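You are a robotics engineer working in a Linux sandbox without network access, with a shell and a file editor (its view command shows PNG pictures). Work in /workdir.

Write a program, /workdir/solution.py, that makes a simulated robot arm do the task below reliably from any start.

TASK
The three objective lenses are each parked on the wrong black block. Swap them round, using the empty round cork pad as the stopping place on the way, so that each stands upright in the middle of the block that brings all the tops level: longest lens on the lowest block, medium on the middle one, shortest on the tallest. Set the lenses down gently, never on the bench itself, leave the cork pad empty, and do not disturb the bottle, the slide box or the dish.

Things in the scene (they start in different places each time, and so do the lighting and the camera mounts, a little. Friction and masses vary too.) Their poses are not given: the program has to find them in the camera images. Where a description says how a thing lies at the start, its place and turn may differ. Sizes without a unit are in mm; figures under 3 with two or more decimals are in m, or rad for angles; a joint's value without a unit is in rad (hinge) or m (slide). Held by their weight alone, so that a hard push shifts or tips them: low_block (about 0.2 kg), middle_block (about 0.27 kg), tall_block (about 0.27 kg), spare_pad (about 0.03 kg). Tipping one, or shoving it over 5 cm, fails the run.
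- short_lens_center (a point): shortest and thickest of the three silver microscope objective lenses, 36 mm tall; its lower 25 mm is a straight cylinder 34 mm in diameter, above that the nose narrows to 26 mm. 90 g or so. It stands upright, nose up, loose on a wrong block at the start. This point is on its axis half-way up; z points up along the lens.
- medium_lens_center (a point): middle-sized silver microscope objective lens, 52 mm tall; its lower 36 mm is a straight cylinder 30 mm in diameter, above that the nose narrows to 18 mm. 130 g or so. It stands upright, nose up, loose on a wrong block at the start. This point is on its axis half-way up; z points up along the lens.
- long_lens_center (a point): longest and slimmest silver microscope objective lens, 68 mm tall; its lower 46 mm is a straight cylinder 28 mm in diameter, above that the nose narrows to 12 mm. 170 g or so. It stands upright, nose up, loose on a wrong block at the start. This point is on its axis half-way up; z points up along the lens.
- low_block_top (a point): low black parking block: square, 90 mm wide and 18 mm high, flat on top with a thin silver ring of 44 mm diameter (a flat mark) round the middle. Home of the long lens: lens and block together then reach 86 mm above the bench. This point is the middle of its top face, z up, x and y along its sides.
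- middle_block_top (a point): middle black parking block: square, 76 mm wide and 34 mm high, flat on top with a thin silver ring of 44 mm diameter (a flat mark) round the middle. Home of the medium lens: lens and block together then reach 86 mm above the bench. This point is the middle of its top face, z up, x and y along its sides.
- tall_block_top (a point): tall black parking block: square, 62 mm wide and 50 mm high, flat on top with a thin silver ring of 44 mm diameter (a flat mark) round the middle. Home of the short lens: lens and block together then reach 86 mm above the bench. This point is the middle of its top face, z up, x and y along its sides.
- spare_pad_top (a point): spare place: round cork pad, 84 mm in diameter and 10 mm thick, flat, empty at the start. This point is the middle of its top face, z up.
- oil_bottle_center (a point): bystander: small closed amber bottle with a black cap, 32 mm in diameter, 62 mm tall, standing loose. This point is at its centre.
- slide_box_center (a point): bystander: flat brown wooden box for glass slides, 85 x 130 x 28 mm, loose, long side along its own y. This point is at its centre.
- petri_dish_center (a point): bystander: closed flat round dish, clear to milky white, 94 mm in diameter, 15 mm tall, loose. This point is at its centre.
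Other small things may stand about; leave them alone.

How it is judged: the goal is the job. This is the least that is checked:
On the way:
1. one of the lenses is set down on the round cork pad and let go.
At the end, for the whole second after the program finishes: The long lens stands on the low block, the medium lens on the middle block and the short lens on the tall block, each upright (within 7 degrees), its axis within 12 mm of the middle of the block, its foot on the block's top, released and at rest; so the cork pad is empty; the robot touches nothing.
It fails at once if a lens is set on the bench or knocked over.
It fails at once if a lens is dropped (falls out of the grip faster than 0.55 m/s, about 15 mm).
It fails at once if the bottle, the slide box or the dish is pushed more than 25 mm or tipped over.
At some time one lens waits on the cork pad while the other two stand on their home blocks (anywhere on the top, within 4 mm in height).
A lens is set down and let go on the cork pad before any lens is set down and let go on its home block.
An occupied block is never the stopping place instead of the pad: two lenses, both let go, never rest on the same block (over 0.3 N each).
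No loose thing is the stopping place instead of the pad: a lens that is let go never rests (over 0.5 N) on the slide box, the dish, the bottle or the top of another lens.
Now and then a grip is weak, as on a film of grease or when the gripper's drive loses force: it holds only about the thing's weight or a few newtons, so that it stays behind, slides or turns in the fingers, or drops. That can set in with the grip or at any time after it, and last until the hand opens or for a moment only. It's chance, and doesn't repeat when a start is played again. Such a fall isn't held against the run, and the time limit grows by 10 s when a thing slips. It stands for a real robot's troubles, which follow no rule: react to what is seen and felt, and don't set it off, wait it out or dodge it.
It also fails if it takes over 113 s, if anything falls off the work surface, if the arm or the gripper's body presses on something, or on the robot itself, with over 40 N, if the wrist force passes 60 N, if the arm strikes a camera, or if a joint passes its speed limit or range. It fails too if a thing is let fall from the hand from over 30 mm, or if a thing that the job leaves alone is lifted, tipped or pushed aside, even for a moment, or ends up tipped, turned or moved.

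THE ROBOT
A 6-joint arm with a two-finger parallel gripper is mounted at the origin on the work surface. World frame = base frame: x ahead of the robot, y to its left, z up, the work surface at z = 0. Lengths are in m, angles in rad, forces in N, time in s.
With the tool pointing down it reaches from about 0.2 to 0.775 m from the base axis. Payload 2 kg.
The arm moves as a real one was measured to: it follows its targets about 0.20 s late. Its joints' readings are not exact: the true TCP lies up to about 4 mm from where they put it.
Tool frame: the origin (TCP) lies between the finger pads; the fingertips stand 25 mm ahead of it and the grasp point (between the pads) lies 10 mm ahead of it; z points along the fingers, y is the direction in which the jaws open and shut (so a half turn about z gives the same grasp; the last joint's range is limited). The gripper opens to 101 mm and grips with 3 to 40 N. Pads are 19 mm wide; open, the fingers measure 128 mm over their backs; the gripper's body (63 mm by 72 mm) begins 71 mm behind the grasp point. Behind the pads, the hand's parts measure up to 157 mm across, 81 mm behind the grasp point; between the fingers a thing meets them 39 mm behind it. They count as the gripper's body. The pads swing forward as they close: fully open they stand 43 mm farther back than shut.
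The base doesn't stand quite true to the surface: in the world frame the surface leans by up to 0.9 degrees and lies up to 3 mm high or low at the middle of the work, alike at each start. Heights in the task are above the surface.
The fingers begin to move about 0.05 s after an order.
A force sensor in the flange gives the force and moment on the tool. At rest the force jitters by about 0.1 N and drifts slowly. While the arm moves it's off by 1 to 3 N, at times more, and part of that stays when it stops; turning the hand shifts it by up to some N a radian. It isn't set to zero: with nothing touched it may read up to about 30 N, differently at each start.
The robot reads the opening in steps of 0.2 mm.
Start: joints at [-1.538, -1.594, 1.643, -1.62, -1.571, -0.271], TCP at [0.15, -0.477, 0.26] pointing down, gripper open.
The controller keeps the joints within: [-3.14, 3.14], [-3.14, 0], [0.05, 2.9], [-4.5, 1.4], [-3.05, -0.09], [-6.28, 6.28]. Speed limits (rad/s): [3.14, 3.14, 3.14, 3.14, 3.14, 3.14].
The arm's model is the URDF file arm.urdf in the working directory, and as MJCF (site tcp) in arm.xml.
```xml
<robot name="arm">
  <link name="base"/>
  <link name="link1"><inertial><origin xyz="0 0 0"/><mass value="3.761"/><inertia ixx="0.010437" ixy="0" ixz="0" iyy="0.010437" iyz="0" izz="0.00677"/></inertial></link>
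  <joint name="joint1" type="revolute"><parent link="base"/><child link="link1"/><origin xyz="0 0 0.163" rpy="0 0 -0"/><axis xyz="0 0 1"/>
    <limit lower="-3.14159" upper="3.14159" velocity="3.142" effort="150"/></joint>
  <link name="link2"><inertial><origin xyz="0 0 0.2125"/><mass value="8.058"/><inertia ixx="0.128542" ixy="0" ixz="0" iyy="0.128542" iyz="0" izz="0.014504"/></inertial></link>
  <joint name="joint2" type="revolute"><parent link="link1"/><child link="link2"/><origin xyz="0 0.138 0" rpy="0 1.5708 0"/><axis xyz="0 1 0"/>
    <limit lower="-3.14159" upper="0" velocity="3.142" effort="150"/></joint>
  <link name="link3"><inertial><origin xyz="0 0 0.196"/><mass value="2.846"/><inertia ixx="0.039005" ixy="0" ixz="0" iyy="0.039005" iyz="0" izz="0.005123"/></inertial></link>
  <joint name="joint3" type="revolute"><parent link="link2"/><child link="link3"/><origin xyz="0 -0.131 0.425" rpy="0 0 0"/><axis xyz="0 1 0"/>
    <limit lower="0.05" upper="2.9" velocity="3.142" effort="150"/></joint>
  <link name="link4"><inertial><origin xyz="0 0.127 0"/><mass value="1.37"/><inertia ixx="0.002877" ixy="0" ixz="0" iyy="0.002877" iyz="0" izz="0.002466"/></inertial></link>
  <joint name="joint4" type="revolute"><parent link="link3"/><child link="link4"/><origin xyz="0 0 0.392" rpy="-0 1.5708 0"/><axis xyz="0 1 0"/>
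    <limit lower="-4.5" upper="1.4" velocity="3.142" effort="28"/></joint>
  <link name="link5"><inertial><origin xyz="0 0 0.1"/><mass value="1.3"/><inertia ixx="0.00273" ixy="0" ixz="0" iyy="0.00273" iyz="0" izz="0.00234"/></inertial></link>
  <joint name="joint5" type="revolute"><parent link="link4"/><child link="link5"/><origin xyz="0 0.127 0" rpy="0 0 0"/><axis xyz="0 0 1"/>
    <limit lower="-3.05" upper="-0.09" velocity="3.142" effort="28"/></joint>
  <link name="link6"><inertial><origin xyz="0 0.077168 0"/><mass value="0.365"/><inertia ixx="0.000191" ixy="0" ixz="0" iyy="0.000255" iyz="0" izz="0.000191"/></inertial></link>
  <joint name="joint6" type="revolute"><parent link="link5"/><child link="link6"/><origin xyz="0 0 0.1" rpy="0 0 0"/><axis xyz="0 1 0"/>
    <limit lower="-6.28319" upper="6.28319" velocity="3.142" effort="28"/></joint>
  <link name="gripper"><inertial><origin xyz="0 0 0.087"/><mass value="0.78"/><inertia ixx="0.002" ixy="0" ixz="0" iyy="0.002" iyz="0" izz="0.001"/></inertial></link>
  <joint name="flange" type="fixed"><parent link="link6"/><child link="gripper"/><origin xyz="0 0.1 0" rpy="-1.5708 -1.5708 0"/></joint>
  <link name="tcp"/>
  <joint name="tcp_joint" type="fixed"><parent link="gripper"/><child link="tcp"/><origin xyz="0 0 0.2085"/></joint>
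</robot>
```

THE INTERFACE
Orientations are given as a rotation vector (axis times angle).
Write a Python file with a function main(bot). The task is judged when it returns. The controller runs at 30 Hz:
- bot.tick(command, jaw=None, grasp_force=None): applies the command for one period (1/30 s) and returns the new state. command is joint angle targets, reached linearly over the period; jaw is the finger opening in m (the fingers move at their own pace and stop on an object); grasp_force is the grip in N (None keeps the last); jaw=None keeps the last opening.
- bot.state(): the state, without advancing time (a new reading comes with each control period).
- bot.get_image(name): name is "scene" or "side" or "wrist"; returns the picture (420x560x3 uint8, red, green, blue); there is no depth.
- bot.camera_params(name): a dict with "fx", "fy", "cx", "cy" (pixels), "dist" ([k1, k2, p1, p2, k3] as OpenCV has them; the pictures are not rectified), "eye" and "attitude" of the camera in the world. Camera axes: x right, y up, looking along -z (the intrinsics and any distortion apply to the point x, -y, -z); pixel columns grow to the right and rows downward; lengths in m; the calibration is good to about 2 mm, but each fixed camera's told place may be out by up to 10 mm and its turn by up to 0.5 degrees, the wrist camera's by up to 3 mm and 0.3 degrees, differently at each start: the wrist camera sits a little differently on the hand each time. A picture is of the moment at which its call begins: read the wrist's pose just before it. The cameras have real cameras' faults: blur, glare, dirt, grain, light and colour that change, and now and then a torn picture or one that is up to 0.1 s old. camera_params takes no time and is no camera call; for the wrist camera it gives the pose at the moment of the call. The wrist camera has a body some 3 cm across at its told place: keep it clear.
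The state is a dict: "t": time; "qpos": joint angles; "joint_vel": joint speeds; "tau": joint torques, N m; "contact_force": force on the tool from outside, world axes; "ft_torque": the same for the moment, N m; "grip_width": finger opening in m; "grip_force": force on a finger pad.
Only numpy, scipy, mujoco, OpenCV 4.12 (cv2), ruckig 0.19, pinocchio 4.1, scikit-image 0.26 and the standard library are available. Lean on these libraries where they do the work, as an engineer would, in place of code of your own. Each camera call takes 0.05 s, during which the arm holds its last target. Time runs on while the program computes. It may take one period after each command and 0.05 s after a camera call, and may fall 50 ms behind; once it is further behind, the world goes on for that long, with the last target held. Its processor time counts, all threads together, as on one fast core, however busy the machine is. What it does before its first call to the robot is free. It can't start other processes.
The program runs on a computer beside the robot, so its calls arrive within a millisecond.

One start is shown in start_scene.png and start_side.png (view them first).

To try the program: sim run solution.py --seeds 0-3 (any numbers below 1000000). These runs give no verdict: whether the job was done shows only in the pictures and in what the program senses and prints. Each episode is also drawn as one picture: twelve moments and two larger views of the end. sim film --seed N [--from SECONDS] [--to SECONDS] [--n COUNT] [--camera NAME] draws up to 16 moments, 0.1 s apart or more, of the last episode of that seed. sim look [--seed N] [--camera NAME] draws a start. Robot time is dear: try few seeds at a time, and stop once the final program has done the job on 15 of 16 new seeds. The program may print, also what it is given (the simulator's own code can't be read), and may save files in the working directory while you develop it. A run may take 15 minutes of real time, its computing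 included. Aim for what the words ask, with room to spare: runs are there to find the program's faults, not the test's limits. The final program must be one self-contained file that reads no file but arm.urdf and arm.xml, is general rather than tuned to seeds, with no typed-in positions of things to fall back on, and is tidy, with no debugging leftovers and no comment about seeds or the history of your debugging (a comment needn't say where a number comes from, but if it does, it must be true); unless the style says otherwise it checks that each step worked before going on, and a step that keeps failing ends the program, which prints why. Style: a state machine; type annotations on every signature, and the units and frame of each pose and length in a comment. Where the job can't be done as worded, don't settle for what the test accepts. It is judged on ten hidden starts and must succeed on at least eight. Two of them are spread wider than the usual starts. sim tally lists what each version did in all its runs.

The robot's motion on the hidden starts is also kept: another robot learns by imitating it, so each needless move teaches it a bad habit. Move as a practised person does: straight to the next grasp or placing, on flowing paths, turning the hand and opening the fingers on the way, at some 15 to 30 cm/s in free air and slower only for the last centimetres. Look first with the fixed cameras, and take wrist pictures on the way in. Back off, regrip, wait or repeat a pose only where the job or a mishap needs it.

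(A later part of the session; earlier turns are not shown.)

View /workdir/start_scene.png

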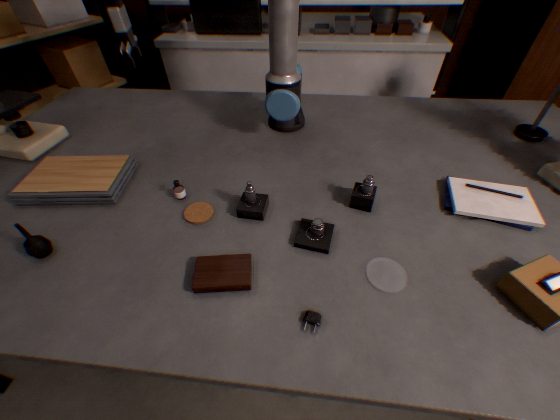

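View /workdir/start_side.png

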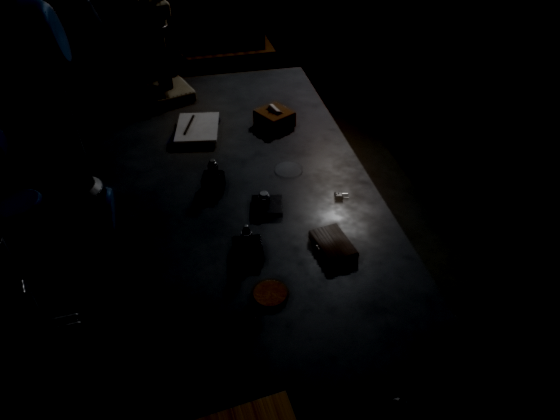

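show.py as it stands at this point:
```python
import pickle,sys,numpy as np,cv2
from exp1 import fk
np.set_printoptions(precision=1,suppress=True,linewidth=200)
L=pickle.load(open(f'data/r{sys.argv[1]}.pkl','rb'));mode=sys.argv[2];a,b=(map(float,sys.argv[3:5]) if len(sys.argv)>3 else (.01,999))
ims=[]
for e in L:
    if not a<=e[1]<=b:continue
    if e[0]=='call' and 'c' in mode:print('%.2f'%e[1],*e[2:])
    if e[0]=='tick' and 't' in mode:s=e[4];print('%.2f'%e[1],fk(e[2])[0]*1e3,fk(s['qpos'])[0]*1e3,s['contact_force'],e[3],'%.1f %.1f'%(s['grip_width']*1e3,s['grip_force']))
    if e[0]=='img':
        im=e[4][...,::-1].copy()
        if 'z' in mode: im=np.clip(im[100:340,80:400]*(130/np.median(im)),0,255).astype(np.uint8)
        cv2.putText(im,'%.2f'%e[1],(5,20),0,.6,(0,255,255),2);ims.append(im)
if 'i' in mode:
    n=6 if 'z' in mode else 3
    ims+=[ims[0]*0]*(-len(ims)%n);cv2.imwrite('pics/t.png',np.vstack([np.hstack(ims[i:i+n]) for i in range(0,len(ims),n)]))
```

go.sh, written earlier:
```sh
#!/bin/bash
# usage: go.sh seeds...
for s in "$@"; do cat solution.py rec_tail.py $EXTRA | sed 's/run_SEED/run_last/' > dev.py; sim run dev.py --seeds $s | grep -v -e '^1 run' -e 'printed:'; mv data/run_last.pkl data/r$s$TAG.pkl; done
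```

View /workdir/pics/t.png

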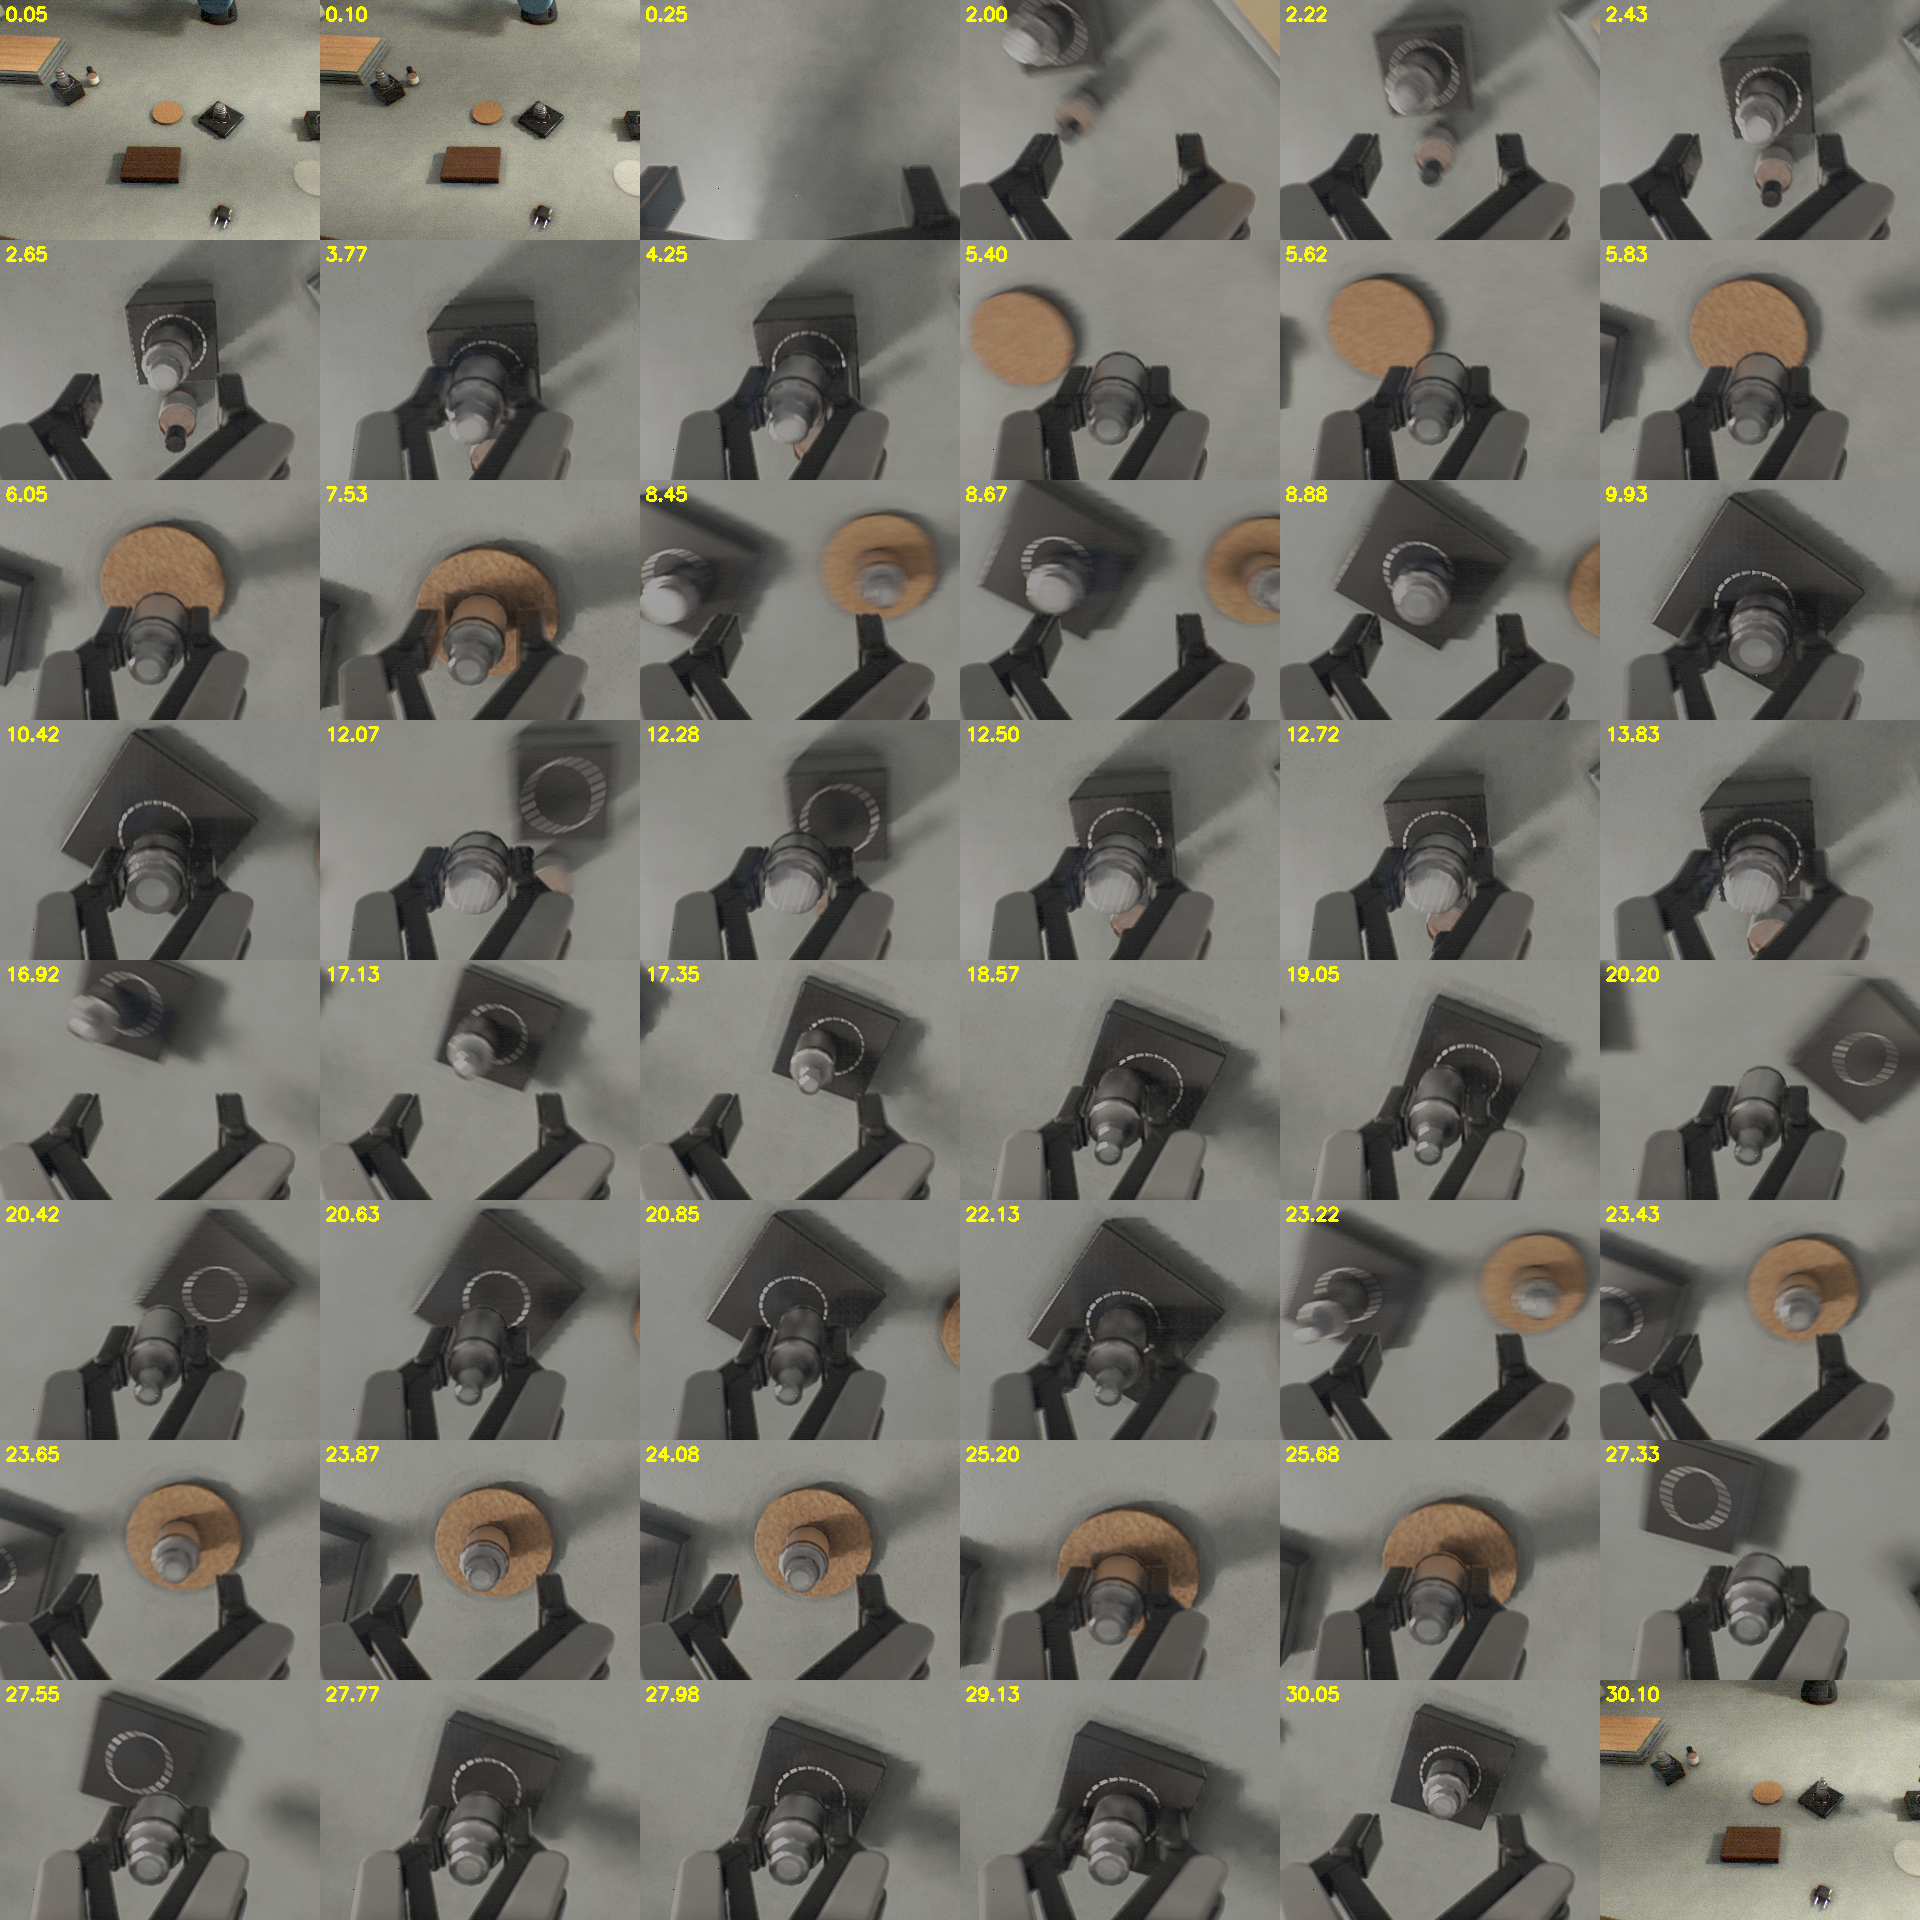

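```bash
cd /workdir; python show.py 0 t 3.3 4.3; echo; python show.py 0 t 13.1 14.1; ./go.sh 1 2 3 4 5 6
```

```text
3.30 [ 561. -352.   82.] [ 561.  -352.    94.3] [  2.7  13.8 -25.5] 0.062 62.0 0.0
3.33 [ 561. -352.   82.] [ 561.  -352.    91.5] [  3.   13.9 -25.2] 0.062 62.0 0.0
3.37 [ 561. -352.   82.] [ 560.9 -352.    89.1] [  2.5  13.  -25. ] 0.062 62.0 0.0
3.40 [ 561. -352.   82.] [ 560.9 -352.    87.3] [  2.3  13.9 -24.6] 0.062 62.0 0.0
3.43 [ 561. -352.   82.] [ 560.9 -352.    85.9] [  2.5  13.9 -24.8] 0.062 62.0 0.0
3.47 [ 561. -352.   82.] [ 560.9 -352.    84.9] [  2.2  14.5 -24.5] 0.0 62.0 0.0
3.50 [ 561. -352.   82.] [ 560.9 -352.    84.1] [  2.7  14.5 -24.8] 0.0 60.8 0.0
3.53 [ 561. -352.   82.] [ 560.9 -352.    83.5] [  2.8  14.5 -25.1] 0.0 57.0 0.0
3.57 [ 561. -352.   82.] [ 560.9 -352.    83.1] [  2.6  13.9 -24.8] 0.0 52.8 0.0
3.60 [ 561. -352.   82.] [ 560.9 -352.    82.8] [  2.5  14.1 -25.1] 0.0 48.5 0.0
3.63 [ 561. -352.   82.] [ 560.9 -352.    82.6] [  2.5  13.7 -25.4] 0.0 44.3 0.0
3.67 [ 561. -352.   82.] [ 560.9 -352.    82.4] [  2.8  13.9 -25. ] 0.0 40.0 0.0
3.70 [ 561. -352.   82.] [ 560.9 -352.    82.3] [  2.7  14.  -24.9] 0.0 35.8 0.0
3.73 [ 561. -352.   82.] [ 560.9 -352.    82.2] [  0.3  10.5 -23.8] 0.0 31.6 0.6
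3.77 [ 561. -352.   82.] [ 561.  -352.1   82.3] [  2.9  13.5 -23.9] 0.0 29.2 18.5
3.85 [ 561. -352.   82.] [ 561.1 -352.1   82.4] [  2.3  14.2 -21.2] 0.0 29.2 19.0
3.88 [ 561.  -352.    82.3] [ 561.1 -352.1   82.4] [  2.3  14.2 -21.2] 0.0 29.2 19.0
3.92 [ 561. -352.   83.] [ 561.1 -352.1   82.4] [  2.3  14.3 -21.5] 0.0 29.2 19.0
3.95 [ 561.  -352.    84.4] [ 561.1 -352.1   82.4] [  2.7  13.9 -22.4] 0.0 29.2 19.0
3.98 [ 561.  -352.    86.6] [ 561.  -352.1   82.4] [  3.   13.6 -24.8] 0.0 29.2 18.8
4.02 [ 561.  -352.    89.7] [ 560.9 -352.    82.6] [  2.5  14.3 -26.2] 0.0 29.2 18.7
4.05 [ 561.  -352.    93.5] [ 560.8 -351.9   83. ] [  2.7  14.2 -26.5] 0.0 29.2 18.7
4.08 [ 561.  -352.    97.7] [ 560.8 -351.9   83.9] [  2.9  13.7 -26.6] 0.0 29.2 18.7
4.12 [ 561.  -352.   102.3] [ 560.8 -351.9   85.4] [  3.3  13.3 -26.6] 0.0 29.2 18.7
4.15 [ 561.  -352.   106.8] [ 560.8 -351.9   87.4] [  2.8  14.2 -26.7] 0.0 29.2 18.7
4.18 [ 561.  -352.   111.2] [ 560.8 -351.9   90. ] [  2.8  13.4 -26.9] 0.0 29.2 18.7
4.22 [ 561.  -352.   115.2] [ 560.8 -351.9   93. ] [  3.5  13.6 -26.1] 0.0 29.2 18.7
4.25 [ 561.  -351.7  118.5] [ 560.9 -351.9   96.4] [  3.3  13.5 -26. ] 0.0 29.2 18.7

13.10 [ 557.5 -352.4   84.1] [ 557.8 -354.2   93.8] [  3.   14.6 -25.6] 0.0 33.1 18.4
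13.13 [ 557.5 -352.4   83.3] [ 557.8 -353.8   92.2] [  2.7  13.8 -25. ] 0.0 33.1 18.4
13.17 [ 557.5 -352.4   82.8] [ 557.7 -353.4   90.5] [  2.3  14.1 -25.1] 0.0 33.1 18.4
13.20 [ 557.5 -352.4   82.4] [ 557.6 -353.1   88.9] [  2.8  13.9 -25.2] 0.0 33.1 18.4
13.23 [ 557.5 -352.4   82. ] [ 557.6 -352.9   87.5] [  2.9  13.9 -25.8] 0.0 33.1 18.4
13.27 [ 557.5 -352.4   81.6] [ 557.5 -352.7   86.3] [  2.4  13.8 -25.9] 0.0 33.1 18.4
13.30 [ 557.5 -352.4   81.2] [ 557.5 -352.6   85.3] [  2.9  13.5 -26. ] 0.0 33.1 18.4
13.33 [ 557.5 -352.4   80.8] [ 557.5 -352.5   84.4] [  2.2  14.  -25.5] 0.0 33.1 18.4
13.37 [ 557.5 -352.4   80.4] [ 557.5 -352.5   83.6] [  2.6  14.1 -25.3] 0.0 33.1 18.4
13.40 [ 557.5 -352.4   80. ] [ 557.5 -352.4   83. ] [  2.3  14.1 -25.4] 0.0 33.1 18.4
13.43 [ 557.5 -352.4   79.6] [ 557.5 -352.4   82.4] [  2.2  14.4 -25.2] 0.0 33.1 18.4
13.47 [ 557.5 -352.4   79.2] [ 557.5 -352.4   81.9] [  2.2  14.3 -25.4] 0.0 33.1 18.4
13.50 [ 557.5 -352.4   78.8] [ 557.5 -352.4   81.4] [  2.5  14.3 -25.3] 0.0 33.1 18.4
13.53 [ 557.5 -352.4   78.4] [ 557.5 -352.4   80.9] [  2.6  14.7 -25.5] 0.0 33.1 18.4
13.57 [ 557.5 -352.4   78. ] [ 557.5 -352.4   80.4] [  2.4  14.1 -25.4] 0.0 33.1 18.4
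13.60 [ 557.5 -352.4   77.6] [ 557.5 -352.4   80. ] [  2.9  13.8 -25.4] 0.0 33.1 18.4
13.63 [ 557.5 -352.4   77.2] [ 557.5 -352.4   79.6] [  2.9  13.5 -25.6] 0.0 33.1 18.4
13.67 [ 557.5 -352.4   76.8] [ 557.5 -352.4   79.2] [  1.5  15.4 -17.5] 0.0 33.1 19.1
13.70 [ 557.5 -352.4   79.2] [ 557.6 -352.5   79.2] [  1.2  15.5 -15.2] 0.062 33.1 19.3
13.73 [ 557.5 -352.4   79.2] [ 557.7 -352.6   79.1] [  3.4  13.9 -23.9] 0.062 34.4 0.0
13.77 [ 557.5 -352.4   79.2] [ 557.6 -352.4   78.6] [  2.9  14.  -24.7] 0.062 38.2 0.0
13.80 [ 557.5 -352.4   79.2] [ 557.5 -352.4   78.5] [  2.9  13.9 -24.4] 0.062 42.4 0.0
13.83 [ 557.5 -352.4   79.2] [ 557.5 -352.4   78.5] [  2.7  13.9 -24.4] 0.062 46.6 0.0
13.92 [ 557.5 -352.4   79.2] [ 557.5 -352.4   78.9] [  2.6  14.2 -24.2] 0.062 57.1 0.0
13.95 [ 557.5 -352.4   79.5] [ 557.5 -352.4   78.9] [  2.4  14.3 -24.1] 0.062 61.1 0.0
13.98 [ 557.5 -352.4   80.2] [ 557.5 -352.4   79. ] [  2.6  14.2 -24.1] 0.062 61.9 0.0
14.02 [ 557.5 -352.4   81.6] [ 557.5 -352.4   79.1] [  2.7  14.3 -24.4] 0.062 62.0 0.0
14.05 [ 557.5 -352.4   83.8] [ 557.5 -352.3   79.3] [  2.5  14.5 -24.6] 0.062 62.0 0.0
14.08 [ 557.5 -352.4   86.9] [ 557.5 -352.3   79.6] [  2.6  14.3 -24.4] 0.062 62.0 0.0
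seed 1: ran (31.17 s, 0.1 s of it while the program computed)
  peaks (forces smoothed over 0.04 s; joint_speed as a share of its limit): {'wrist_N': 12.61, 'joint_speed': 0.23}
      0.2 s  short lens on low, long lens on middle, medium lens on tall
      7.1 s  gap 0.1
      7.2 s  long lens stands on pad, 1.3 mm from the middle
     13.8 s  gap 1.7
     13.9 s  medium lens stands on middle, 0.6 mm from the middle
     20.7 s  gap -2.7
     20.9 s  short lens stands on tall, 0.6 mm from the middle
     28.6 s  gap 0.5
     28.8 s  long lens stands on low, 0.4 mm from the middle
seed 1 drawn, picture: /workdir/pics/film_26_1.png
seed 2: ran (28.62 s, 0.08 s of it while the program computed)
  peaks (forces smoothed over 0.04 s; joint_speed as a share of its limit): {'wrist_N': 13.17, 'joint_speed': 0.22}
      0.2 s  short lens on low, long lens on middle, medium lens on tall
      7.2 s  gap -2.3
      7.4 s  medium lens stands on pad, 0.6 mm from the middle
     13.8 s  gap -3.5
     14.0 s  short lens stands on tall, 0.8 mm from the middle
     19.9 s  gap 3.0
     20.1 s  long lens stands on low, 0.5 mm from the middle
     26.1 s  gap -0.2
     26.3 s  medium lens stands on middle, 0.4 mm from the middle
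seed 2 drawn, picture: /workdir/pics/film_27_2.png
seed 3: ran (31.58 s, 0.07 s of it while the program computed)
  peaks (forces smoothed over 0.04 s; joint_speed as a share of its limit): {'wrist_N': 14.0, 'joint_speed': 0.25}
      0.2 s  short lens on low, long lens on middle, medium lens on tall
      8.8 s  gap -3.5
      9.0 s  medium lens stands on pad, 0.6 mm from the middle
     15.4 s  gap -0.9
     15.6 s  short lens stands on tall, 0.4 mm from the middle
     21.6 s  gap 0.6
     21.8 s  long lens stands on low, 0.9 mm from the middle
     29.1 s  gap -1.1
     29.3 s  medium lens stands on middle, 0.6 mm from the middle
seed 3 drawn, picture: /workdir/pics/film_28_3.png
seed 4: ran (7.34 s, 0.07 s of it while the program computed)
  peaks (forces smoothed over 0.04 s; joint_speed as a share of its limit): {'wrist_N': 3.97, 'joint_speed': 0.19}
      0.2 s  short lens on low, long lens on middle, medium lens on tall
      6.0 s  giving up: lost
seed 4 drawn, picture: /workdir/pics/film_29_4.png
seed 5: ran (29.63 s, 0.07 s of it while the program computed)
  peaks (forces smoothed over 0.04 s; joint_speed as a share of its limit): {'wrist_N': 15.32, 'joint_speed': 0.24}
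      0.2 s  short lens on low, long lens on middle, medium lens on tall
      6.7 s  gap -2.2
      6.8 s  short lens stands on pad, 0.4 mm from the middle
     13.3 s  gap 1.0
     13.5 s  long lens stands on low, 0.6 mm from the middle
     20.7 s  gap 0.1
     20.9 s  medium lens stands on middle, 0.9 mm from the middle
     27.2 s  gap -0.8
     27.4 s  short lens stands on tall, 1.2 mm from the middle
seed 5 drawn, picture: /workdir/pics/film_30_5.png
seed 6: ran (28.97 s, 0.1 s of it while the program computed)
  peaks (forces smoothed over 0.04 s; joint_speed as a share of its limit): {'wrist_N': 15.39, 'joint_speed': 0.2}
      0.2 s  short lens on low, long lens on middle, medium lens on tall
      7.7 s  gap -2.2
      7.8 s  short lens stands on pad, 9.0 mm from the middle
     14.3 s  gap -1.6
     14.4 s  long lens stands on low, 1.5 mm from the middle
     20.4 s  gap -4.7
     20.6 s  medium lens stands on middle, 1.1 mm from the middle
     26.6 s  gap 2.5
     26.7 s  short lens stands on tall, 1.8 mm from the middle
seed 6 drawn, picture: /workdir/pics/film_31_6.png
```

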